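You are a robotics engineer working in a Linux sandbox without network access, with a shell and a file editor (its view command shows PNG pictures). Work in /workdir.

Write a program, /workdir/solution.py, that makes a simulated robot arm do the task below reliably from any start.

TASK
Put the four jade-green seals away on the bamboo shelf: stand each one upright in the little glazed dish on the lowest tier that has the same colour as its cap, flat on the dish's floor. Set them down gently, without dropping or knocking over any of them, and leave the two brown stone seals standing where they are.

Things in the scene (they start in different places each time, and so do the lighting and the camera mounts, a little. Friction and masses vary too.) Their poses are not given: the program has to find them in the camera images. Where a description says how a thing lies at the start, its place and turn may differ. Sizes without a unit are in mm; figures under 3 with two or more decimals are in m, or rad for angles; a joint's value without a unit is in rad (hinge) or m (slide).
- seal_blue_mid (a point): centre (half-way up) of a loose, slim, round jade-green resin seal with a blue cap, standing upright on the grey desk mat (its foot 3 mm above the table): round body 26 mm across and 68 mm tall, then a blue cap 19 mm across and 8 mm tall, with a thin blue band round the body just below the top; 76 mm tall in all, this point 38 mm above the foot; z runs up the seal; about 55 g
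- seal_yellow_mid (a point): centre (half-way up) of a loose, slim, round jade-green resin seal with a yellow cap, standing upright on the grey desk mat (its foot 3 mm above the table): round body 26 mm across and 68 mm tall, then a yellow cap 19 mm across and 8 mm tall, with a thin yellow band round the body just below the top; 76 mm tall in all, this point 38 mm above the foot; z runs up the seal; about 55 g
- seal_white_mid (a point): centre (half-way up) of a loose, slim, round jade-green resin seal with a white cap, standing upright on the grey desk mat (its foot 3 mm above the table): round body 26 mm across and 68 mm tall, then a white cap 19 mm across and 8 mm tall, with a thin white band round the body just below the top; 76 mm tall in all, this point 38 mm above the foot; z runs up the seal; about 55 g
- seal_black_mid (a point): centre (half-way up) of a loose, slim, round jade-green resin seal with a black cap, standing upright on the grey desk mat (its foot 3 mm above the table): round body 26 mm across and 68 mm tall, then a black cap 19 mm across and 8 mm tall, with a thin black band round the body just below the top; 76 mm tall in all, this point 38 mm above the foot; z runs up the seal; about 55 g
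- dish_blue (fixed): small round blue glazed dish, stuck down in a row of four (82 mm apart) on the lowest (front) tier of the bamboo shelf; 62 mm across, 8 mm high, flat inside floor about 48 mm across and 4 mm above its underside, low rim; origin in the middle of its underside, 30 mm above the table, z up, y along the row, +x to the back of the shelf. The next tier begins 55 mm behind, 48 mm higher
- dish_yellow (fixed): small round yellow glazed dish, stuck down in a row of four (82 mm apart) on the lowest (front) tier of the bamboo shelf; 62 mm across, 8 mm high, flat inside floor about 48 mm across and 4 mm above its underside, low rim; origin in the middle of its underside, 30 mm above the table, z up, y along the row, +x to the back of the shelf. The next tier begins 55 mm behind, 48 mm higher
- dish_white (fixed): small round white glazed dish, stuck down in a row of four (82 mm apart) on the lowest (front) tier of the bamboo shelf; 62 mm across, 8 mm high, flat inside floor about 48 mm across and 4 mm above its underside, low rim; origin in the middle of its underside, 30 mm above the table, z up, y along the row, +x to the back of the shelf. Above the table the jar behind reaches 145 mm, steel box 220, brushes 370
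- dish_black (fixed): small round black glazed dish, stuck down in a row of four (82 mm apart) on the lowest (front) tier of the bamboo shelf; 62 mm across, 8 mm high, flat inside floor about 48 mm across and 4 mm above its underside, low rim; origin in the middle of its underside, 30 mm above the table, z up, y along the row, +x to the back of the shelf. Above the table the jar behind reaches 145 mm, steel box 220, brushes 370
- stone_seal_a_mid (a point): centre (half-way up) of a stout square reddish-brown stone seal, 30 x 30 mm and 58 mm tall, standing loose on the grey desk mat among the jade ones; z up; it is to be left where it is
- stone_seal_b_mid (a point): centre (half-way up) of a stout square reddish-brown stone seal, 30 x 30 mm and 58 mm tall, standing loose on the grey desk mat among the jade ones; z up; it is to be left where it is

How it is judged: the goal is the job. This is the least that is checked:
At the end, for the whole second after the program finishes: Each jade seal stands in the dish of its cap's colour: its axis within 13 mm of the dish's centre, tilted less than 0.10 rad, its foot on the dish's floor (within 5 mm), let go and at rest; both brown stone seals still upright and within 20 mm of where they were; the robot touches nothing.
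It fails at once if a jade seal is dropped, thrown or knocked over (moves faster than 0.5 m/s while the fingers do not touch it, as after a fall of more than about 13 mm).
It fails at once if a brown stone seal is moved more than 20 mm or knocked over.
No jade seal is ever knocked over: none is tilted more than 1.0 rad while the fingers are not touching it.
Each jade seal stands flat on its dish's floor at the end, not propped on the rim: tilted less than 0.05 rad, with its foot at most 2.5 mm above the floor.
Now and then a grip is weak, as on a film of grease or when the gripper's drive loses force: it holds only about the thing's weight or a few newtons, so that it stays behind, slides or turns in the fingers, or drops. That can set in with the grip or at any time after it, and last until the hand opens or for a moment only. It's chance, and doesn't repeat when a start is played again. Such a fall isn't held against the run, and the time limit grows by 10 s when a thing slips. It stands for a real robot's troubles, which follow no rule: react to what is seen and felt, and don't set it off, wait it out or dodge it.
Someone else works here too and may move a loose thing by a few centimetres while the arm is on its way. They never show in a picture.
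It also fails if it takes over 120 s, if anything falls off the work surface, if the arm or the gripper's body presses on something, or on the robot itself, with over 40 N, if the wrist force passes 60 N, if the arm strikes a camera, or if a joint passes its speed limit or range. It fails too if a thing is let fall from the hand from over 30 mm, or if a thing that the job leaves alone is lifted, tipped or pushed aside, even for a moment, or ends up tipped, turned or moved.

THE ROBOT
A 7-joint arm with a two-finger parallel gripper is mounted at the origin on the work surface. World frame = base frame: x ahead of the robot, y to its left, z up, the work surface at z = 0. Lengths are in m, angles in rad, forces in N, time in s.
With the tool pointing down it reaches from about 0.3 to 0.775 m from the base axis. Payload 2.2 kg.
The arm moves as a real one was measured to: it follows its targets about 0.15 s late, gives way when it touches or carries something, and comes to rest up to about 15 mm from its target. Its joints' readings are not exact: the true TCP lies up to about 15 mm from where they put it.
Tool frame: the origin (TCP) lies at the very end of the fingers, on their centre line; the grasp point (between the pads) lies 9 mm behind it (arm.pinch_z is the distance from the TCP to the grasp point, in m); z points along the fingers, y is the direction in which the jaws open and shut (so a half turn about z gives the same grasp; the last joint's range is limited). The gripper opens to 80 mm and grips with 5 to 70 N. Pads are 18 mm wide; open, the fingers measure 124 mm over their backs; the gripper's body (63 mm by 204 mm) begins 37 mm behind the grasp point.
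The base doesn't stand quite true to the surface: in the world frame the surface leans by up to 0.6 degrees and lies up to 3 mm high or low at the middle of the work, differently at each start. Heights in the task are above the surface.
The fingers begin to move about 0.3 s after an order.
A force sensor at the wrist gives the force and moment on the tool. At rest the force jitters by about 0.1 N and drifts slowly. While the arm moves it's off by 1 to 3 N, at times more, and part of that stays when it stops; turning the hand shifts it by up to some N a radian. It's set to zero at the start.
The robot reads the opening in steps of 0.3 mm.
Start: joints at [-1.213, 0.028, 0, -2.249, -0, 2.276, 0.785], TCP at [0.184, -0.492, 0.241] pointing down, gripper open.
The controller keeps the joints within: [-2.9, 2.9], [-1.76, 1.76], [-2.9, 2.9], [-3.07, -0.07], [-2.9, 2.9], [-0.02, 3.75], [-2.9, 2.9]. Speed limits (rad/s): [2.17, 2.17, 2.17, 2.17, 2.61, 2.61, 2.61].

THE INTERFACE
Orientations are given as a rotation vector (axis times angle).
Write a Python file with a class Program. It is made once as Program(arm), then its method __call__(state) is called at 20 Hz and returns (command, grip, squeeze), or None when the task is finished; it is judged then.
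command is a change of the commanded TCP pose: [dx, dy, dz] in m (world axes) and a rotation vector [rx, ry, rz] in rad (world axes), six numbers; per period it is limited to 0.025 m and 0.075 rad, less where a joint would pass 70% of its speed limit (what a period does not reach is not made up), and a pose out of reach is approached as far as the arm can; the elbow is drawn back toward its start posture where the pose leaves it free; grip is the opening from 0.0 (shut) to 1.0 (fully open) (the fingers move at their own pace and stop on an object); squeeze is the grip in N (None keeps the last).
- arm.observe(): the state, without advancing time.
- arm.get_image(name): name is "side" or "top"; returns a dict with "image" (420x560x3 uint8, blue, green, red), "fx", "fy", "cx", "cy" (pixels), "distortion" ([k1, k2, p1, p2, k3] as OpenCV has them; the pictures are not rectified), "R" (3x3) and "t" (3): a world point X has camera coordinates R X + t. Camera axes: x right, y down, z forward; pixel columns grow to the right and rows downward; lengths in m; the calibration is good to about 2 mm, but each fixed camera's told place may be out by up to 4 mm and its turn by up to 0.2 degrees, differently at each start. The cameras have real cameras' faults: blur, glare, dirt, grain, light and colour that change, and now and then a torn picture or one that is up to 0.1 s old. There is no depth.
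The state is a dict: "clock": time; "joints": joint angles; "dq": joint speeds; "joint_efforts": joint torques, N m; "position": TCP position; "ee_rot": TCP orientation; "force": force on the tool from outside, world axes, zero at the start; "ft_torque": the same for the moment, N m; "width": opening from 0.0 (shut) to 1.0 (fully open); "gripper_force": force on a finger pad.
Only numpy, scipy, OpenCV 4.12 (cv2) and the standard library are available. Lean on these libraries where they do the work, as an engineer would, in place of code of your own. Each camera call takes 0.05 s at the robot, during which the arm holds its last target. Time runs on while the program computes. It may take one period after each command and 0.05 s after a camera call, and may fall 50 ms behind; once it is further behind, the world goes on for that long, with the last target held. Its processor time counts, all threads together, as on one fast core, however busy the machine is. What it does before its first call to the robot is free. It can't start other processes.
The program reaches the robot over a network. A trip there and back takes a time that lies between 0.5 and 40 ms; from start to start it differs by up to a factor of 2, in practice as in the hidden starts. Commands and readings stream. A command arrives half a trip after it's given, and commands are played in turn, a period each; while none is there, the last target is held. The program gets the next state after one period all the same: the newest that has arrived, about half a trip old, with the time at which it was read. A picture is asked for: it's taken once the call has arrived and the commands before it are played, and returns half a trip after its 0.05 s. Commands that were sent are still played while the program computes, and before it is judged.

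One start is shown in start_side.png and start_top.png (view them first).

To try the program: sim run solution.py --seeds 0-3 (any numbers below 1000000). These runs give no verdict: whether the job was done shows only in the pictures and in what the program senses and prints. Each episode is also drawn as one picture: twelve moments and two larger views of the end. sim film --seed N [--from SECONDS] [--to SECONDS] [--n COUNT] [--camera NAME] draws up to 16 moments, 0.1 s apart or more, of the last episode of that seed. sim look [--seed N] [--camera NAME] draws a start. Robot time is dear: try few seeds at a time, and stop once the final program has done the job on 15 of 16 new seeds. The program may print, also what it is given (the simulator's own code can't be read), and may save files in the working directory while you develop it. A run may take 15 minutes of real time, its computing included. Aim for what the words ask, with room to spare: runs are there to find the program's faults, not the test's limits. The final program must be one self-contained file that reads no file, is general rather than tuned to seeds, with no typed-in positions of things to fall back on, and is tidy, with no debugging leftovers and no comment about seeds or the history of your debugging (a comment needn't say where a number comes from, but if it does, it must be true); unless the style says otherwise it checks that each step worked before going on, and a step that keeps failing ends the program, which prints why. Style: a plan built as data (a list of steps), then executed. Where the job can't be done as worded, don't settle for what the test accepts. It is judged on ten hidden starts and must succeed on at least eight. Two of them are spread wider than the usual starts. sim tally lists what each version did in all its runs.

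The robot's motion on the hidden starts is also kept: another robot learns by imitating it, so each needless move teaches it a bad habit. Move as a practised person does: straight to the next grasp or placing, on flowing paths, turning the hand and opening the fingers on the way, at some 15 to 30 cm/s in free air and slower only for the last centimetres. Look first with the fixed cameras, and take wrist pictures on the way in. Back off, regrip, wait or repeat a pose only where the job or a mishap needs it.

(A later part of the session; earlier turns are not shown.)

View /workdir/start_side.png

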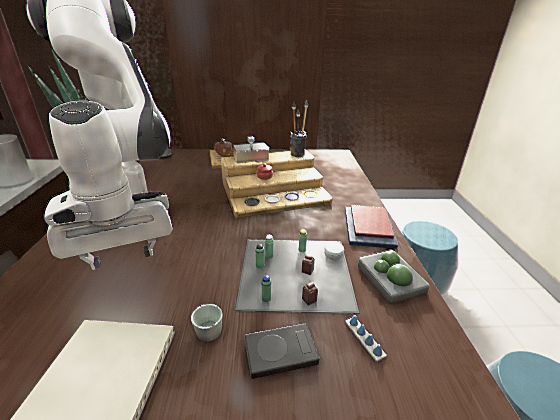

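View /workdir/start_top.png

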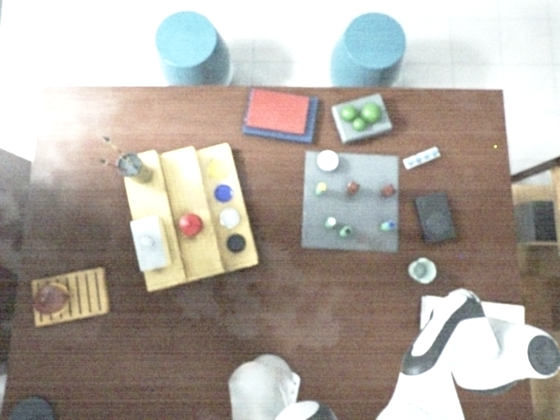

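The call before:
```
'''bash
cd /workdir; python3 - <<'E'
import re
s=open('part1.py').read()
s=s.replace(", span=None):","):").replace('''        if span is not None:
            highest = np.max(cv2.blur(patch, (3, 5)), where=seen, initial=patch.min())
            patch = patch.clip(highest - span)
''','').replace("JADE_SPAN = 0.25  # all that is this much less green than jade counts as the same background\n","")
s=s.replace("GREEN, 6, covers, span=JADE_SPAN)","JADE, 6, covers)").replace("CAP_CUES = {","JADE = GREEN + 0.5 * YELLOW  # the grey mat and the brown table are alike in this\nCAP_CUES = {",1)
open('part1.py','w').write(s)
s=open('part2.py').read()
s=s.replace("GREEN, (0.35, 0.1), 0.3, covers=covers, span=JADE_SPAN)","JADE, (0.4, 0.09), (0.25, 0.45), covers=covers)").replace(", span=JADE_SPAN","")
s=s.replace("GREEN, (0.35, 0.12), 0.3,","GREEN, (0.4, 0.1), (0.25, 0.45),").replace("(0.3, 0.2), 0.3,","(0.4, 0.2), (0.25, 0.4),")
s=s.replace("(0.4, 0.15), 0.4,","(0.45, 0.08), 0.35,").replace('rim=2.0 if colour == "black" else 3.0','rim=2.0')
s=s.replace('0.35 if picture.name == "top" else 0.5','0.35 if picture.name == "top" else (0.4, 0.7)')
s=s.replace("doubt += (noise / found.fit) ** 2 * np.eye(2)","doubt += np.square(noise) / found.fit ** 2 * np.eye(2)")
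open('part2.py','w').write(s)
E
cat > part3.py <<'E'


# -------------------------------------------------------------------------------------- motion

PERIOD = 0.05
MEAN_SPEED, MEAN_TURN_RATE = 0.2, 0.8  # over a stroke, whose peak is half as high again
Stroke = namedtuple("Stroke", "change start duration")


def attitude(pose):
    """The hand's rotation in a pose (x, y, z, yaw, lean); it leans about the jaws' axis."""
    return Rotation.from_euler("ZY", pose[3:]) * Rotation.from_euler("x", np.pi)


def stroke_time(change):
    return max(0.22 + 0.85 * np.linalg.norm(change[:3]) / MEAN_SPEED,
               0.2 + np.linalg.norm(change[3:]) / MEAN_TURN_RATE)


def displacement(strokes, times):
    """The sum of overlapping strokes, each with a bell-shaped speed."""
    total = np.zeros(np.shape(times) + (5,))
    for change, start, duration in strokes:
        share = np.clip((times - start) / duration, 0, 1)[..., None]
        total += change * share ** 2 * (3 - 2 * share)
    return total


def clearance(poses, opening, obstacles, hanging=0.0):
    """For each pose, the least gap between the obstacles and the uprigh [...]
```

```text
seed 0: ran (29.41 s, 0.45 s of it while the program computed)
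  peaks : {'wrist_N': 7.22, 'joint_speed': 0.53}
  printed:
    blue False True 0.004792515490766623
    yellow False True 0.002978931594226479
    white False True 0.005196719287615822
    black False True 0.0053796403947812665
    LOG runs/r0.32798.pkl off mm [(4.8), (5.4), (5.1), (3.0)]
1 run
  0.17 top see_dish blue -0.38  0.88 f0.91 c0.67 93ms
  0.17 top see_dish white  0.88 -0.38 f1.00 c0.26 8ms
  0.17 top see_dish black  0.12  0.12 f0.96 c0.73 8ms
  0.17 top see_dish yellow  0.12  0.38 f0.97 c0.17 12ms
  0.17 top see_seal blue -0.62  0.12 f0.99 c0.46 12ms
  0.17 top see_seal yellow -0.12  0.12 f0.98 c0.28 16ms
  0.17 top see_seal white  0.38 -0.12 f0.98 c0.54 16ms
  0.17 top see_seal black -0.12  0.12 f0.76 c0.38 12ms
  0.43 side see_seal black -1.62 -0.88 f0.91 c0.29 24ms
  0.43 side see_seal blue  0.12  0.38 f0.90 c0.29 20ms
  0.43 side see_seal yellow  0.12  0.12 f0.90 c0.34 24ms
  0.43 side see_seal white -0.38  0.38 f0.94 c0.36 24ms
  0.43 side see_dish blue -0.38 -0.88 f0.94 c0.64 12ms
  0.43 side see_dish yellow -0.38  0.38 f0.01 c0.02 REJ 8ms
  0.43 side see_dish white -0.12 -0.38 f0.95 c0.31 8ms
  0.43 side see_dish black  0.12  0.38 f0.81 c0.85 12ms
  0.43 side see_pads   1.62  1.62 f0.64 c0.34 492ms
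  0.43 reach/arrive     ref[ 190.1 -488.3  242.9] err[ -0.6  -0.8   2.3 -17.    6.9  -2.8] F[-0. -0. -0.] w80.1 g0.0 
  0.84 reach/arrive     ref[ 191.9 -486.8  242.9] err[  0.4   0.1   2.4 -17.    6.9  -3.2] F[ 0.  -0.  -0.1] w80.1 g0.0 
  0.89 reach/arrive     ref[ 194.7 -484.3  242.9] err[  0.6   0.3   2.4 -17.    6.9  -3.3] F[ 0.  -0.1  0. ] w80.1 g0.0 
  0.94 reach/arrive     ref[ 198.5 -481.   242.9] err[  0.9   0.5   2.4 -16.9   6.6  -3.7] F[-0.1 -0.3 -0.1] w80.1 g0.0 
  0.99 reach/arrive     ref[ 203.2 -476.9  242.9] err[  1.    0.6   2.3 -16.6   6.   -3.9] F[-0.6 -0.2 -0.3] w80.1 g0.0 
  1.04 reach/arrive     ref[ 208.9 -472.   242.9] err[  1.7   1.9   2.  -15.7   5.6  -3.7] F[-1.1 -0.2 -0.2] w80.1 g0.0 
  1.09 reach/arrive     ref[ 215.4 -466.3  242.9] err[  2.4   3.8   1.2 -14.1   5.3  -4.2] F[-1.3 -0.7 -0.2] w80.1 g0.0 
  1.14 reach/arrive     ref[ 222.7 -460.   242.9] err[  2.4   5.6   0.3 -12.5   5.1  -5.1] F[-0.9 -0.5  0.1] w78.2 g0.0 
  1.19 reach/arrive     ref[ 230.7 -453.   242.9] err[  1.9   6.7  -0.3 -11.6   4.6  -6.5] F[-0.6 -0.8  0.1] w74.7 g0.0 
  1.24 reach/arrive     ref[ 239.3 -445.5  242.9] err[  1.2   7.3  -0.5 -11.8   3.7  -8.1] F[-1.1 -0.2 -0. ] w70.0 g0.0 
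  1.29 reach/arrive     ref[ 248.5 -437.5  242.9] err[  0.6   7.3  -0.5 -12.7   2.5  -9.8] F[-1.3 -0.9 -0. ] w65.2 g0.0 
  1.34 reach/arrive     ref[ 258.3 -429.   242.9] err[  0.2   7.1  -0.4 -13.8   1.4 -11.3] F[-0.9  0.  -1.1] w60.7 g0.0 
  1.39 reach/arrive     ref[ 268.5 -420.1  242.9] err[ -0.    6.9  -0.2 -14.7   0.4 -12.6] F[-0.4  0.3 -0.4] w58.8 g0.0 
  1.44 reach/arrive     ref[ 279.1 -410.9  242.9] err[  0.    6.7  -0.1 -15.2  -0.7 -13.7] F[-0.3 -1.2 -0.3] w58.2 g0.0 
  1.49 reach/arrive     ref[ 290.1 -401.3  242.9] err[  0.2   6.5  -0.1 -15.2  -1.8 -14.4] F[-0.1  0.2  0.1] w58.2 g0.0 
  1.54 reach/arrive     ref[ 301.4 -391.5  242.9] err[  0.4   6.4  -0.1 -14.9  -2.9 -14.8] F[-0.8  0.5 -0.2] w58.2 g0.0 
  1.59 reach/arrive     ref[ 312.9 -381.5  242.9] err[  0.7   6.2  -0.2 -14.2  -4.  -14.8] F[-0.8  0.4  0.4] w57.9 g0.0 
  1.64 reach/arrive     ref[ 324.6 -371.4  242.9] err[  0.9   5.9  -0.3 -13.2  -5.1 -14.8] F[-0.  -0.2  1.4] w57.9 g0.0 
  1.69 reach/arrive     ref[ 336.4 -361.1  242.9] err[  1.1   5.6  -0.4 -12.   -6.2 -14.9] F[-0.3 -0.6 -0.6] w57.9 g0.0 
  1.74 reach/arrive     ref[ 348.2 -350.8  242.9] err[  1.3   5.2  -0.5 -10.8  -7.2 -15.4] F[-0.   0.1  0.1] w57.9 g0.0 
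  1.79 reach/arrive     ref[ 360.  -340.6  242.9] err[  1.5   4.7  -0.6  -9.6  -8.1 -16. ] F[-1.1  0.2 -0.6] w57.9 g0.0 
  1.84 reach/arrive     ref[ 371.8 -330.3  242.7] err[  1.8   4.3  -0.7  -8.3  -8.8 -16.5] F[ 0.1 -0.1 -0.3] w57.9 g0.0 
  1.89 reach/arrive     ref[ 383.4 -320.3  240.5] err[  2.1   3.8  -0.8  -7.1  -9.3 -17. ] F[ 0.8 -0.   0.2] w57.9 g0.0 
  1.94 reach/arrive     ref[ 394.8 -310.3  236.4] err[  2.6   3.2  -0.9  -5.7  -9.3 -17.4] F[ 1.3 -0.4 -0.6] w57.9 g0.0 
  1.99 reach/arrive     ref[ 406.  -300.6  230.5] err[  3.5   2.4  -1.   -4.3  -9.2 -17.5] F[0.4 0.1 0.3] w57.9 g0.0 
  2.04 reach/arrive     ref[ 416.8 -291.2  223.1] err[  4.9   1.   -1.7  -4.6 -10.4 -17.5] F[1.  0.1 0.9] w57.9 g0.0 
  2.09 reach/arrive     ref[ 427.3 -282.1  214.5] err[  6.6  -0.8  -2.6  -7.  -12.6 -17.6] F[0.1 0.3 1.1] w57.9 g0.0 
  2.14 reach/arrive     ref[ 437.3 -273.4  204.9] err[  8.2  -2.5  -3.4 -10.2 -13.9 -18.1] F[-0.9  1.1  1.2] w57.9 g0.0 
  2.19 reach/arrive     ref[ 446.9 -265.1  194.6] err[  9.7  -3.6  -4.1 -11.5 -15.5 -20.5] F[-0.5  0.5  0.7] w57.9 g0.0 
  2.24 reach/arrive     ref[ 455.8 -257.3  183.9] err[ 11.3  -4.1  -4.6 -10.7 -17.4 -22.6] F[ 0.5 -0.4  1. ] w57.9 g0.0 
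  2.29 reach/arrive     ref[ 464.2 -250.   173.1] err[ 12.7  -4.5  -4.7  -9.5 -18.5 -23.6] F[0.9 0.6 1.1] w57.9 g0.0 
  2.34 reach/arrive     ref[ 471.9 -243.3  162.3] err[ 14.   -5.   -4.5  -8.2 -18.8 -24. ] F[0.3 1.1 0.2] w57.9 g0.0 
  2.39 reach/arrive     ref[ 478.8 -237.3  152. ] err[ 14.8  -5.2  -4.5  -6.8 -18.2 -24.2] F[-0.6 -0.1 -0.8] w57.9 g0.0 
  2.44 reach/arrive     ref[ 485.  -231.9  142.3] err[ 14.6  -5.   -5.2  -4.7 -15.7 -24.1] F[-0.3  1.5 -1.5] w57.9 g0.0 
  2.49 reach/arrive     ref[ 490.3 -227.3  133.5] err[ 13.1  -4.3  -6.7  -2.1 -11.3 -23.9] F[-1.   0.6 -0.8] w57.9 g0.0 
  2.54 reach/arrive     ref[ 494.7 -223.5  125.9] err[ 10.8  -3.7  -8.6  -0.4  -6.7 -23.5] F[-0.9  0.   0.3] w57.9 g0.0 
  2.59 reach/arrive     ref[ 498.  -220.6  119.7] err[  8.6  -3.5  -9.8  -0.5  -3.9 -22.9] F[-0.1  0.   0.3] w57.9 g0.0 
  2.64 reach/arrive     ref[ 500.4 -218.5  115.3] err[  6.9  -3.8  -9.8  -2.1  -2.7 -22.1] F[ 0.7  0.4 -0.1] w57.9 g0.0 
  2.69 reach/arrive     ref[ 501.6 -217.5  112.9] err[  5.6  -4.1  -8.5  -4.2  -2.7 -21. ] F[ 0.3  0.6 -0.4] w57.9 g0.0 
  2.74 reach/arrive     ref[ 501.8 -217.3  112.5] err[  4.6  -4.4  -6.3  -6.4  -3.2 -19.7] F[ 1.   1.5 -1.6] w57.9 g0.0 
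  2.85 top see_wrist   2.12 -0.12 f0.86 c0.66 16ms
  2.91 grasp/arrive     ref[ 501.8 -217.3  111.4] err[  0.3  -3.9   4.  -11.   -4.9 -13.5] F[ 0.7  0.1 -1.5] w57.9 g0.0 
  2.91 side see_pads  -1.38 -3.12 f0.76 c0.87 16ms
  2.91 side see_seal black -0.12 -0.38 f0.93 c0.29 12ms
  2.96 grasp/arrive     ref[ 501.8 -217.2  108.4] err[ -1.1  -2.7   5.1 -10.9  -4.2 -11.1] F[ 0.3  0.3 -0.9] w57.9 g0.0 
  3.01 grasp/arrive     ref[ 501.8 -217.   103.9] err[-2.  -1.2  4.5 -9.9 -2.7 -8.8] F[ 0.  -0.6 -0.4] w57.9 g0.0 
  3.06 grasp/arrive     ref[ 501.7 -216.8   98.2] err[-2.4  0.1  3.4 -8.6 -1.2 -6.6] F[ 0.7 -0.2  0.5] w57.9 g0.0 
  3.11 grasp/arrive     ref[ 501.7 -216.6   91.7] err[-2.2  0.8  1.4 -7.5 -1.6 -5.6] F[0.5 0.4 0.1] w57.9 g0.0 
  3.16 grasp/arrive     ref[ 501.6 -216.4   84.9] err[-1.7  1.4 -1.7 -6.3 -3.5 -5.1] F[-0.1 -0.   0.3] w57.9 g0.0 
  3.21 grasp/arrive     ref[ 501.6 -216.2   78.1] err[-1.1  2.1 -5.1 -5.1 -5.8 -4.4] F[-0.2 -0.4  0.8] w57.9 g0.0 
  3.26 grasp/arrive     ref[ 501.6 -216.    71.6] err[-0.7  2.4 -7.8 -4.  -7.5 -3.9] F[ 0.4 -0.1  1.2] w57.9 g0.0 
  3.31 grasp/arrive     ref[ 501.5 -215.9   65.9] err[-0.2  2.4 -9.4 -3.5 -8.6 -3.6] F[ 0.6 -0.7  0.8] w57.9 g0.0 
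  3.36 grasp/arrive     ref[ 501.5 -215.7   61.4] err[ 0.2  2.1 -9.5 -3.7 -9.6 -3.5] F[-0.  -0.7  0.3] w57.9 g0.0 
  3.41 grasp/arrive     ref[ 501.5 -215.6   58.4] err[  0.7   1.5  -8.4  -4.4 -10.2  -3.6] F[-0.5 -0.2  0.6] w57.9 g0.0 
  3.46 grasp/arrive     ref[ 501.5 -215.6   57.3] err[  1.2   0.9  -6.3  -5.4 -10.3  -3.8] F[ 0.1  0.2 -0. ] w57.9 g0.0 
  3.51 grasp/arrive     ref[ 501.5 -215.6   57.3] err[ 1.8  0.3 -3.4 -6.5 -9.9 -3.9] F[ 0.5  0.4 -1.3] w57.9 g0.0 
  3.56 grasp/until      ref[ 501.5 -215.6   57.3] err[ 2.3 -0.3 -0.3 -7.4 -8.9 -4.1] F[ 0.3 -0.7 -1.4] w57.9 g0.0 
  3.61 grasp/until      ref[ 501.5 -215.6   57.3] err[ 2.6 -0.7  3.  -7.9 -7.6 -4.2] F[-0.4  0.4 -2.2] w57.9 g0.0 
  3.66 grasp/until      ref[ 501.5 -215.6   57.3] err[ 2.4 -0.7  5.7 -7.4 -6.  -4.4] F[-0.6  0.  -1.6] w57.9 g0.0 
  3.71 grasp/until      ref[ 501.5 -215.6   57.3] err[ 1.7 -0.5  6.8 -5.9 -4.2 -4.7] F[-0.2 -0.1 -1. ] w57.9 g0.0 
  3.76 grasp/until      ref[ 501.5 -215.6   57.3] err[ 0.8 -0.1  6.5 -3.8 -2.6 -5.2] F[-0.4  0.1 -0. ] w57.9 g0.0 
  3.81 grasp/until      ref[ 501.5 -215.6   57.3] err[-0.5  0.4  5.6 -1.4 -0.6 -5.8] F[ 0.  -0.1 -0.2] w57.9 g0.0 
  3.86 grasp/until      ref[ 501.5 -215.6   57.3] err[-1.8  0.9  4.8  0.8  1.3 -6.5] F[0.1 0.  0.1] w57.9 g0.0 
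  3.91 grasp/until      ref[ 501.5 -215.6   57.3] err[-2.9  1.3  4.2  2.8  2.7 -7.3] F[ 0.4  0.1 -0.1] w56.3 g0.0 
  4.02 grasp/until      ref[ 501.5 -215.6   57.3] err[-3.9  1.8  3.5  6.2  3.6 -8.5] F[-0.1  0.3 -0.1] w47.4 g0.0 
  4.02 top see_wrist  -0.38 -0.12 f0.85 c0.72 4ms
  4.07 grasp/until      ref[ 501.5 -215.6   57.3] err[-3.9  2.   3.2  7.5  3.6 -8.9] F[-0.1  0.2  0.1] w42.3 g0.0 
  4.12 grasp/until      ref[ 501.5 -215.6   57.3] err[-4.1  2.1  2.8  8.8  3.6 -9.5] F[ 0.1 -0.  -0.2] w37.5 g0.0 
  4.17 grasp/until      ref[ 501.5 -215.6   57.3] err[-4.2  2.3  2.5  9.8  3.8 -9.8] F[-0.2 -0.1 -0.2] w32.4 g0.1 
  4.22 grasp/until      ref[ 501.5 -215.6   57.3] err[-4.3  2.6  2.1 10.6  4.3 -9.2] F[ 0.1 -0.1  0. ] w27.7 g0.0 
  4.27 carry/until      ref[ 501.5 -215.6   59. ] err[-4.4  2.9  1.6 10.7  5.  -7.4] F[ 0.1 -0.1 -0.6] w25.1 g24.9 
  4.32 carry/until      ref[ 501.5 -215.6   63.7] err[-4.5  3.   1.4 10.4  5.6 -4.9] F[ 0.1  0.1 -0.7] w25.1 g24.9 
  4.37 carry/until      ref[ 501.5 -215.6   70.9] err[-4.6  3.   1.1  9.6  6.2 -2.2] F[-0.2  0.1 -1.3] w25.1 g24.9 
  4.42 carry/until      ref[ 501.5 -215.6   80.1] err[-5.   3.   1.3  8.9  7.9  1.2] F[-0.5  0.3 -1.8] w25.1 g24.9 
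  4.47 carry/until      ref[ 501.5 -215.6   90.6] err[-5.6  3.1  2.7  8.2 11.7  6.4] F[ 0.5  0.5 -2. ] w25.1 g24.9 
  4.52 carry/until      ref[ 501.6 -215.1  102. ] err[-5.4  3.2  5.3  7.3 13.6 12.7] F[ 0.5  0.  -2. ] w25.1 g24.9 
  4.57 carry/until      ref[ 501.9 -213.1  113.7] err[-4.3  3.2  8.7  6.5 12.4 17.5] F[ 0.1  0.4 -2.5] w25.1 g24.9 
  4.62 carry/until      ref[ 502.5 -209.9  125.2] err[-3.5  3.5 11.5  6.5 11.2 20.2] F[-0.4 -0.1 -2.3] w25.1 g24.9 
  4.67 carry/until      ref[ 503.4 -205.3  135.8] err[-3.4  4.3 12.9  7.3 10.8 21.5] F[-0.3 -1.1 -2.5] w25.1 g24.9 
  4.72 carry/until      ref[ 504.5 -199.6  145.2] err[-3.8  5.7 12.9  8.3 10.7 21.9] F[-0.6 -1.2 -1.6] w25.1 g24.9 
  4.77 carry/until      ref[ 505.7 -192.7  152.6] err[-4.3  7.3 11.5  9.  10.7 22.3] F[-1.  -2.3 -0.7] w25.1 g24.9 
  4.82 carry/until      ref[ 507.2 -184.8  157.6] err[-4.7  8.5  9.3  9.  10.6 23.5] F[ 0.1 -1.6 -0.8] w25.1 g24.9 
  4.87 carry/until      ref[ 508.9 -175.8  159.6] err[-4.9  8.7  6.4  7.8 10.4 22.1] F[ 0.5 -1.8  0.3] w25.1 g24.9 
  4.92 carry/until      ref[ 510.7 -166.   159.7] err[-4.8  7.9  3.3  5.9 10.  17. ] F[ 0.5 -1.1  0.9] w25.1 g24.9 
  4.97 carry/until      ref[ 512.7 -155.2  159.7] err[-4.3  6.7  0.1  4.   9.3 11.1] F[ 0.5 -0.8  1.5] w25.1 g24.9 
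  5.02 carry/until      ref[ 514.9 -143.7  159.7] err[-3.3  5.4 -3.2  3.3  8.1  5.7] F[ 0.6 -1.2  0.9] w25.1 g24.9 
  5.07 carry/until      ref[ 517.2 -131.5  159.7] err[-2.3  4.5 -5.9  4.3  7.9  0.1] F[ 0.  -1.1 -0.1] w25.1 g24.9 
  5.12 carry/until      ref[ 519.6 -118.7  159.7] err[-1.2  3.7 -6.9  4.4  7.2 -4.8] F[-1.1 -0.3  0. ] w25.1 g24.9 
  5.17 carry/until      ref[ 522.1 -105.2  159.7] err[-0.   3.2 -6.1  3.   4.1 -9.3] F[-1.  -1.7 -1.4] w25.1 g24.9 
  5.22 carry/until      ref[524.7 -91.3 159.7] err[  0.7   3.1  -4.6   1.    0.6 -12.7] F[ 1.1 -1.3 -1.1] w25.1 g24.9 
  5.27 carry/until      ref[527.3 -76.9 159.7] err[  1.3   3.2  -3.4  -0.7  -2.1 -14.8] F[ 0.5 -1.6 -1.2] w25.1 g24.9 
  5.32 carry/until      ref[530.1 -62.1 159.7] err[  1.6   3.4  -2.8  -2.1  -3.6 -16.1] F[ 0.3 -0.7 -2.1] w25.1 g24.9 
  5.37 carry/until      ref[532.9 -47.1 159.7] err[  1.7   3.5  -2.6  -3.2  -3.9 -16.9] F[-0.4 -0.5 -0.8] w25.1 g24.9 
  5.42 carry/until      ref[535.8 -31.8 159.7] err[  1.8   3.6  -2.7  -3.8  -3.6 -17.5] F[-0.2  0.2 -1.7] w25.1 g24.9 
  5.47 carry/until      ref[538.6 -16.4 159.7] err[  2.3   3.5  -2.9  -3.9  -3.3 -18.2] F[-0.4 -0.7 -0.7] w25.1 g24.9 
  5.52 carry/until      ref[541.5  -0.9 159.7] err[  3.1   3.3  -3.   -3.7  -3.  -18.8] F[-0.6 -1.1  0.5] w25.1 g24.9 
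  5.57 carry/until      ref[544.4  14.7 159.7] err[  4.5   3.1  -3.2  -3.2  -2.8 -19.2] F[-0.4 -0.9  0.2] w25.1 g24.9 
  5.62 carry/until      ref[547.3  30.1 159.7] err[  6.    2.9  -3.3  -2.6  -2.3 -19.7] F[-0.8  0.5 -0.5] w25.1 g24.9 
  5.67 carry/until      ref[550.2  45.5 159.7] err[  6.9   3.   -3.5  -2.4  -0.8 -20. ] F[0.4 0.1 0.3] w25.1 g24.9 
  5.72 carry/until      ref[553.   60.7 159.5] err[  7.1   3.   -3.4  -2.8   1.1 -20.2] F[ 0.3 -1.4  0.6] w25.1 g24.9 
  5.77 carry/until      ref[555.8  75.6 158.6] err[  7.3   3.1  -2.8  -3.9   2.6 -20.4] F[ 0.8 -0.8 -0.1] w25.1 g24.9 
  5.82 carry/until      ref[558.5  90.1 157. ] err[  7.4   3.2  -1.8  -5.2   3.8 -20.5] F[ 0.1 -0.8 -0.2] w25.1 g24.9 
  5.87 carry/until      ref[561.2 104.3 154.8] err[  7.5   3.2  -0.8  -6.5   5.3 -20.7] F[ 0.2 -1.1 -0.7] w25.1 g24.9 
  5.92 carry/until      ref[563.7 118.  152.2] err[  7.4   3.1  -0.4  -7.8   7.4 -20.8] F[ 0.5 -0.4  0.2] w25.1 g24.9 
  5.97 carry/until      ref[566.2 131.2 149.1] err[  7.3   3.   -0.7  -8.8   9.4 -20.8] F[1.3 0.2 0.8] w25.1 g24.9 
  6.02 carry/until      ref[568.5 143.7 145.8] err[  7.4   2.9  -1.3  -9.5  10.4 -20.8] F[0.  0.4 0.1] w25.1 g24.9 
  6.07 carry/until      ref[570.7 155.6 142.2] err[  7.6   2.8  -2.  -10.1  11.1 -20.6] F[-0.1  1.   0.2] w25.1 g24.9 
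  6.12 carry/until      ref[572.8 166.7 138.5] err[  7.7   2.5  -2.8 -10.9  12.1 -20.5] F[-0.4  0.7 -0.2] w25.1 g24.9 
  6.17 carry/until      ref[574.7 177.  134.7] err[  7.7   2.   -3.4 -12.   13.  -20.4] F[-0.6 -0.1  0.3] w25.1 g24.9 
  6.22 carry/until      ref[576.5 186.4 131. ] err[  7.7   1.4  -3.9 -13.3  13.6 -20.3] F[-0.4 -1.   0.1] w25.1 g24.9 
  6.27 carry/until      ref[578.1 194.8 127.5] err[  7.5   0.7  -4.1 -14.8  13.9 -20.1] F[-1.2 -0.1 -0.4] w25.1 g24.9 
  6.32 carry/until      ref[579.4 202.3 124.2] err[  7.2   0.   -4.3 -16.2  13.9 -19.7] F[-1.  -0.2  0.3] w25.1 g24.9 
  6.37 carry/until      ref[580.6 208.6 121.3] err[  6.8  -0.5  -4.1 -17.4  13.7 -19.1] F[-0.4  0.2 -0.7] w25.1 g24.9 [-14.1 -37.5  49.9]
  6.42 carry/until      ref[581.6 213.7 118.7] err[  6.3  -0.9  -3.7 -18.2  13.1 -18.4] F[-0.9  0.9 -1.1] w25.1 g24.9 [-11.9 -28.3  45.8]
  6.47 carry/until      ref[582.3 217.6 116.8] err[  5.8  -1.3  -2.9 -18.7  12.2 -17.7] F[-0.5  0.2 -0.7] w25.1 g24.9 [-10.  -20.1  41.7]
  6.52 carry/until      ref[582.8 220.2 115.4] err[  5.3  -1.6  -1.9 -18.8  11.2 -17. ] F[-0.9 -0.1 -1.2] w25.1 g24.9 [ -8.2 -13.   37.6]
  6.57 carry/until      ref[583.  221.4 114.7] err[  4.6  -2.1  -0.8 -18.8  10.4 -16.1] F[-0.6 -0.  -1.1] w25.1 g24.9 [-6.4 -6.9 33.8]
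  6.62 carry/until      ref[583.  221.5 114.7] err[  3.8  -2.6   0.5 -18.5   9.7 -15.2] F[-0.1  0.9 -1. ] w25.1 g24.9 [-4.8 -2.  30.3]
  6.72 top see_wrist   0.88 -1.12 f0.88 c0.84 12ms
  6.78 side see_held   0.12 -0.12 f0.90 c0.50 20ms
  6.78 set_down/arrive  ref[583.  221.5 113.9] err[ -0.3  -4.6   4.4 -14.7  11.3 -12.2] F[-0.1  0.4 -1.2] w25.1 g24.9 [ 2.4  4.4 23.7]
  6.83 set_down/arrive  ref[582.8 221.4 112. ] err[ -1.6  -4.    4.8 -13.2  12.  -10.5] F[ 0.3  0.2 -0.8] w25.1 g24.9 [ 3.7  4.2 23.3]
  6.88 set_down/arrive  ref[582.6 221.3 109.3] err[ -2.5  -3.    4.8 -12.1  12.2  -8.6] F[ 0.4  0.1 -0.6] w25.1 g24.9 [ 4.6  3.6 23.4]
  6.93 set_down/arrive  ref[582.4 221.2 106. ] err[ -3.1  -2.    4.4 -11.2  12.   -6.8] F[ 0.3  0.1 -0.3] w25.1 g24.9 [ 5.2  3.1 23.7]
  6.98 set_down/arrive  ref[582.1 221.1 102.5] err[-3.3 -1.6  3.2 -9.8 11.2 -6.3] F[ 0.4  0.3 -0.1] w25.1 g24.9 [ 5.3  2.8 23.8]
  7.03 set_down/arrive  ref[581.9 220.9  99.2] err[-3.  -1.2  1.3 -7.1  9.1 -6.4] F[ 0.3 -0.2 -0.1] w25.1 g24.9 [ 4.7  2.1 23.3]
  7.08 set_down/arrive  ref[581.7 220.8  96.4] err[-2.6 -0.6 -0.5 -3.5  6.2 -6.4] F[0.1 0.2 0.2] w25.1 g24.9 [ 3.9  1.3 21.9]
  7.13 set_down/arrive  ref[581.6 220.8  94.4] err[-2.1 -0.  -1.5  0.   2.9 -6.2] F[-0.   0.4  0.7] w25.1 g24.9 [ 2.9  0.3 19.5]
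  7.18 set_down/arrive  ref[581.5 220.7  93.3] err[-1.3  0.7 -1.3  3.8 -1.8 -5.9] F[-0.   0.5  0.3] w25.1 g24.9 [ 1.6 -0.7 16. ]
  7.23 set_down/arrive  ref[581.5 220.7  92.8] err[-0.   1.6 -0.   7.9 -7.8 -5.7] F[-0.   0.8 -0.8] w25.1 g24.9 [-0.2 -1.9 11.7]
  7.28 set_down/arrive  ref[581.5 220.7  92.1] err[  1.2   2.4   2.   11.7 -13.9  -5.6] F[ 0.2 -0.1 -1.1] w25.1 g24.9 [-2.  -3.   7.4]
  7.33 set_down/arrive  ref[581.5 220.7  91.3] err[  2.4   3.1   4.4  15.1 -19.2  -5.6] F[ 0.1 -0.3 -1.5] w25.1 g24.9 [-3.6 -4.   3.5]
  7.38 set_down/arrive  ref[581.5 220.7  90.3] err[  2.8   3.3   5.1  17.1 -20.6  -5.7] F[-0.2 -0.2  3.4] w25.1 g24.9 [-4.  -4.3  2.2]
  7.43 set_down/until   ref[581.5 220.7  89.3] err[  2.7   3.2   4.3  18.2 -19.9  -6. ] F[-0.3 -0.1  2.3] w25.1 g24.9 [-3.8 -4.2  2.2]
  7.48 set_down/until   ref[581.5 220.7  88.2] err[  2.7   3.1   3.5  19.4 -19.3  -6.3] F[-0.5 -0.1  2.3] w25.1 g24.9 [-3.7 -4.2  2.2]
  7.53 set_down/until   ref[581.5 220.7  87. ] err[  2.6   3.1   2.6  20.5 -18.4  -6.5] F[-0.3 -0.   1.6] w25.1 g24.9 [-3.6 -4.1  2.3]
  7.58 set_down/until   ref[581.5 220.7  85.8] err[  2.3   2.9   1.5  21.  -16.6  -6.7] F[-0.  -0.   0.9] w25.1 g24.9 [-3.2 -4.   2.3]
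  7.63 set_down/until   ref[581.5 220.7  84.6] err[  1.8   2.7   0.3  20.6 -14.2  -6.3] F[-0.1  0.1 -0.6] w25.1 g24.9 [-2.6 -3.8  2.4]
  7.68 set_down/until   ref[581.5 220.7  83.4] err[  1.4   2.3  -0.8  19.5 -11.8  -5.1] F[-0.3  0.1 -0.5] w25.1 g24.9 [-2.  -3.4  2.4]
  7.73 set_down/until   ref[581.5 220.7  82.3] err[ 0.8  2.  -1.8 17.8 -9.  -3.5] F[-0.5  0.1  1.3] w25.1 g24.9 [-1.3 -2.9  2.2]
  7.78 set_down/until   ref[581.5 220.7  81.2] err[ 0.2  1.5 -3.  15.6 -6.  -1.7] F[-0.1  0.2  1.1] w25.1 g24.9 [-0.5 -2.4  2.2]
  7.83 set_down/until   ref[581.5 220.7  80.3] err[-0.5  1.1 -4.1 13.2 -3.1  0.3] F[-0.5 -0.2  2.8] w25.1 g24.9 [ 0.3 -1.8  2.1]
  7.88 set_down/until   ref[581.5 220.7  79.5] err[-1.   0.7 -5.2 10.9 -0.4  2.3] F[-0.7 -0.3  4.1] w25.1 g24.9 [ 1.1 -1.3  2. ]
  7.93 let_go           ref[581.5 220.7  87.8] err[-1.6  0.4 -6.2  8.7  1.9  4.4] F[-0.9 -0.1  5.1] w25.1 g24.9 [ 1.7 -0.9  2. ]
  7.98 let_go           ref[581.5 220.7  87.8] err[-2.   0.1 -7.1  6.8  3.9  6.4] F[-1.4 -0.8  6.2] w25.1 g24.9 [ 2.3 -0.5  1.9]
  8.10 side see_held   0.62  0.12 f0.88 c0.45 20ms
  8.10 let_go/until     ref[581.5 220.7  87.8] err[-2.8 -0.8 -1.3  1.3  6.1 12.7] F[-0.1  0.1 -0.9] w25.1 g24.9 
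  8.15 let_go/until     ref[581.5 220.7  87.8] err[-3.1 -1.2 -1.8 -1.3  6.9 15.6] F[-0.3 -0.1 -0.8] w25.1 g24.9 
  8.20 let_go/until     ref[581.5 220.7  87.8] err[-3.6 -1.4 -3.1 -3.1  8.6 17.5] F[-0.2  0.1 -0.5] w25.1 g24.9 
  8.25 let_go/until     ref[581.5 220.7  87.8] err[-4.  -1.6 -4.1 -4.7  9.9 19.2] F[ 0.1 -0.3 -0.2] w25.1 g10.7 
  8.30 let_go/until     ref[581.5 220.7  87.8] err[-4.1 -2.  -4.6 -6.2 10.3 20.6] F[ 0.2 -0.1  0.1] w27.7 g0.0 
  8.35 let_go/until     ref[581.5 220.7  87.8] err[-4.  -2.3 -4.8 -7.  10.2 21.6] F[-0.2 -0.2  0.4] w31.8 g0.0 
  8.40 let_go/until     ref[581.5 220.7  87.8] err[-3.9 -2.6 -4.8 -7.4 10.  22.5] F[-0.  -0.   0.1] w36.6 g0.0 
  8.45 reach/arrive     ref[581.5 220.7  89.6] err[-3.9 -2.7 -4.7 -7.4  9.7 23.5] F[-0.1  0.   0.2] w41.3 g0.0 
  8.50 reach/arrive     ref[581.5 220.7  94.3] err[-3.8 -2.7 -4.6 -7.3  9.6 24.6] F[ 0.1  0.1 -0.1] w46.4 g0.0 
  8.55 reach/arrive     ref[581.5 220.7 100.9] err[-3.8 -2.6 -4.6 -7.1  9.4 25.6] F[ 0.  -0.1 -0.1] w51.2 g0.0 
  8.60 reach/arrive     ref[581.5 220.7 108.3] err[-3.8 -2.7 -3.5 -7.2  9.3 26.6] F[ 0.  -0.2 -0.3] w55.7 g0.0 
  8.65 reach/arrive     ref[581.2 219.8 115.6] err[-3.8 -3.  -0.4 -8.5  9.5 26.7] F[-0.1 -0.6 -1. ] w57.2 g0.0 
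  8.70 reach/arrive     ref[580.3 217.2 121.7] err[ -4.2  -3.5   3.8 -11.3  10.9  24.9] F[-0.2 -0.3 -0.9] w57.6 g0.0 
  8.75 reach/arrive     ref[579.  213.1 125.6] err[ -5.1  -3.9   7.8 -14.1  13.8  21.1] F[ 0.7  0.3 -0.9] w57.9 g0.0 
  8.80 reach/arrive     ref[577.2 207.6 126.5] err[ -5.8  -4.3  10.4 -15.1  14.9  17.4] F[ 0.4  0.6 -1.3] w57.9 g0.0 
  8.85 reach/arrive     ref[575.  200.8 126.5] err[ -6.8  -5.3  10.9 -14.3  14.6  14.7] F[-0.4  1.  -1.2] w57.9 g0.0 
  8.90 reach/arrive     ref[572.4 192.8 126.5] err[ -7.9  -6.7   8.9 -12.5  14.2  12.8] F[ 0.3  0.3 -0.1] w57.9 g0.0 
  8.95 reach/arrive     ref[569.4 183.7 126.5] err[ -9.2  -8.2   4.6 -11.   16.   11.3] F[-0.7  0.4  0.5] w57.9 g0.0 
  9.00 reach/arrive     ref[566.1 173.5 126.5] err[-10.5  -9.5   0.1  -9.6  19.2  10.1] F[0.5 0.6 1.9] w57.9 g0.0 
  9.05 reach/arrive     ref[562.5 162.5 126.5] err[-10.8 -10.1  -2.4  -6.4  18.3   9.3] F[-0.2  0.7  1.5] w57.9 g0.0 
  9.10 reach/arrive     ref[558.6 150.7 126.5] err[-10.4  -9.8  -2.8  -2.   13.2   9. ] F[-0.3  0.8  0.8] w57.9 g0.0 
  9.15 reach/arrive     ref[554.5 138.1 126.5] err[-9.6 -8.7 -1.9  3.   5.4  9.4] F[0.6 0.9 0.7] w57.9 g0.0 
  9.20 reach/arrive     ref[550.3 125.  126.5] err[-9.  -7.3 -0.5  7.7 -3.7 10.2] F[ 0.2 -0.1 -0.6] w57.9 g0.0 
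  9.25 reach/arrive     ref[545.8 111.4 126.5] err[ -8.9  -5.9   0.9  11.2 -11.6  11.2] F[ 0.2  0.4 -0.1] w57.9 g0.0 
  9.30 reach/arrive     ref[541.2  97.4 126.5] err[ -9.2  -4.9   1.9  12.9 -16.5  12.1] F[-0.1 -0.  -0.8] w57.9 g0.0 
  9.35 reach/arrive     ref[536.6  83.1 126.5] err[ -9.7  -4.2   2.6  13.4 -19.4  12.8] F[ 0.7  0.3 -0.3] w57.9 g0.0 
  9.40 reach/arrive     ref[531.8  68.6 126.5] err[-10.1  -3.9   3.   13.4 -21.3  13.2] F[-0.7  0.2  0.9] w57.9 g0.0 
  9.45 reach/arrive     ref[527.1  54.  126.3] err[-10.2  -3.7   3.2  13.2 -22.5  13.6] F[0.5 0.4 0.7] w57.9 g0.0 
  9.50 reach/arrive     ref[522.3  39.4 125.9] err[-10.1  -3.6   3.2  12.8 -23.3  13.9] F[-0.4  0.4  0.3] w57.9 g0.0 
  9.55 reach/arrive     ref[517.6  25.  125.2] err[ -9.9  -3.4   3.1  12.5 -23.9  14.2] F[ 0.7  0.3 -0.7] w57.9 g0.0 
  9.60 reach/arrive     ref[512.9  10.7 124.4] err[ -9.4  -3.2   2.8  12.  -24.2  14.4] F[ 1.6 -0.6  1.5] w57.9 g0.0 
  9.65 reach/arrive     ref[508.4  -3.2 123.5] err[ -8.8  -2.8   2.3  11.5 -24.2  14.7] F[ 1.2 -0.7  0.3] w57.9 g0.0 
  9.70 reach/arrive     ref[504.  -16.7 122.4] err[ -8.1  -2.3   1.8  10.9 -24.2  14.9] F[ 0.4  0.4 -0.1] w57.9 g0.0 
  9.75 reach/arrive     ref[499.8 -29.7 121.2] err[ -7.3  -1.8   1.4  10.2 -23.9  15.2] F[ 0.1 -0.5  0.1] w57.9 g0.0 
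  9.80 reach/arrive     ref[495.7 -42.  120. ] err[ -6.5  -1.3   1.    9.5 -23.6  15.3] F[-0.1  0.   0.4] w57.9 g0.0 
  9.85 reach/arrive     ref[491.9 -53.7 118.7] err[ -5.6  -0.9   0.7   8.7 -23.2  15.4] F[-0.3 -0.2  0.6] w57.9 g0.0 
  9.90 reach/arrive     ref[488.4 -64.5 117.5] err[ -4.7  -0.6   0.5   8.  -22.6  15.4] F[-0.9  0.3 -0.5] w57.9 g0.0 
  9.95 reach/arrive     ref[485.2 -74.3 116.3] err[ -3.9  -0.2   0.4   7.3 -22.   15.3] F[-0.6  0.2 -0.5] w57.9 g0.0 
 10.00 reach/arrive     ref[482.3 -83.2 115.2] err[ -3.2   0.1   0.3   6.6 -21.3  15.1] F[-0.2  0.7 -0.5] w57.9 g0.0 
 10.05 reach/arrive     ref[479.8 -90.9 114.1] err[ -2.5   0.4   0.3   6.  -20.6  14.8] F[-0.2  0.6 -0.4] w57.9 g0.0 
 10.10 reach/arrive     ref[477.7 -97.3 113.2] err[ -2.    0.7   0.3   5.5 -19.8  14.5] F[ 0.5 -0.5 -0.2] w57.9 g0.0 
 10.15 reach/arrive     ref[ 476.  -102.5  112.5] err[ -1.4   1.1   0.3   5.  -19.   14. ] F[-0.2  0.4 -0.8] w57.9 g0.0 
 10.20 reach/arrive     ref[ 474.8 -106.1  111.9] err[ -1.    1.5   0.4   4.5 -18.2  13.5] F[-0.5  0.1 -0.5] w57.9 g0.0 
 10.25 reach/arrive     ref[ 474.1 -108.3  111.6] err[ -0.6   2.    0.5   4.2 -17.5  12.9] F[-1.2 -0.4 -0.1] w57.9 g0.0 
 10.30 reach/arrive     ref[ 473.9 -108.8  111.5] err[ -0.1   2.4   0.6   3.8 -16.7  12.1] F[-0.1 -1.1  0.2] w57.9 g0.0 
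 10.42 top see_wrist  -2.12 -1.38 f0.94 c0.76 11ms
 10.42 top see_seal black -0.62  0.12 f0.87 c0.45 8ms
 10.47 side see_pads   0.38 -0.88 f0.69 c0.82 16ms
 10.47 side see_seal blue -0.12  0.12 f0.91 c0.30 12ms
 10.47 grasp/arrive     ref[ 473.9 -108.8  110.4] err[  1.5   4.2   1.2   2.7 -14.4   8.3] F[-0.1 -0.6 -0. ] w57.9 g0.0 
 10.53 grasp/arrive     ref[ 473.9 -108.9  107.5] err[  1.4   4.2   0.9   2.8 -13.4   7. ] F[-0.   0.2 -0.1] w57.9 g0.0 
 10.57 grasp/arrive     ref[ 473.9 -108.9  103. ] err[  1.1   4.    0.6   2.9 -12.7   6.3] F[0.2 0.  0.2] w57.9 g0.0 
 10.62 grasp/arrive     ref[ 473.9 -108.9   97.4] err[  1.3   3.7   0.6   2.7 -13.3   5.8] F[ 1.2 -0.4  0.6] w57.9 g0.0 
 10.68 grasp/arrive     ref[ 473.9 -109.    91.1] err[  3.2   2.9   0.2   1.5 -17.1   5.2] F[ 0.7 -0.5  1.6] w57.9 g0.0 
 10.72 grasp/arrive     ref[ 473.9 -109.    84.3] err[  5.7   1.7  -0.7   0.  -20.8   4.5] F[ 0.2 -0.4  0.8] w57.9 g0.0 
 10.78 grasp/arrive     ref[ 473.9 -109.1   77.6] err[  7.6   0.5  -1.9  -0.9 -21.9   3.5] F[-0.9 -0.5  0.9] w57.9 g0.0 
 10.82 grasp/arrive     ref[ 473.9 -109.1   71.3] err[  8.6  -0.6  -3.2  -1.2 -21.2   2.5] F[-0.6 -0.7  0.3] w57.9 g0.0 
 10.88 grasp/arrive     ref[ 473.9 -109.2   65.7] err[  8.7  -1.5  -4.3  -1.  -19.7   1.6] F[-0.6 -0.3  0.3] w57.9 g0.0 
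 10.93 grasp/arrive     ref[ 473.9 -109.2   61.2] err[  8.6  -2.1  -4.9  -0.4 -17.2   0.9] F[ 0.5 -0.7  0.1] w57.9 g0.0 
 10.97 grasp/arrive     ref[ 473.9 -109.2   58.3] err[  8.4  -2.5  -4.9   0.6 -14.3   0.2] F[-0.1 -0.2  0.1] w57.9 g0.0
```

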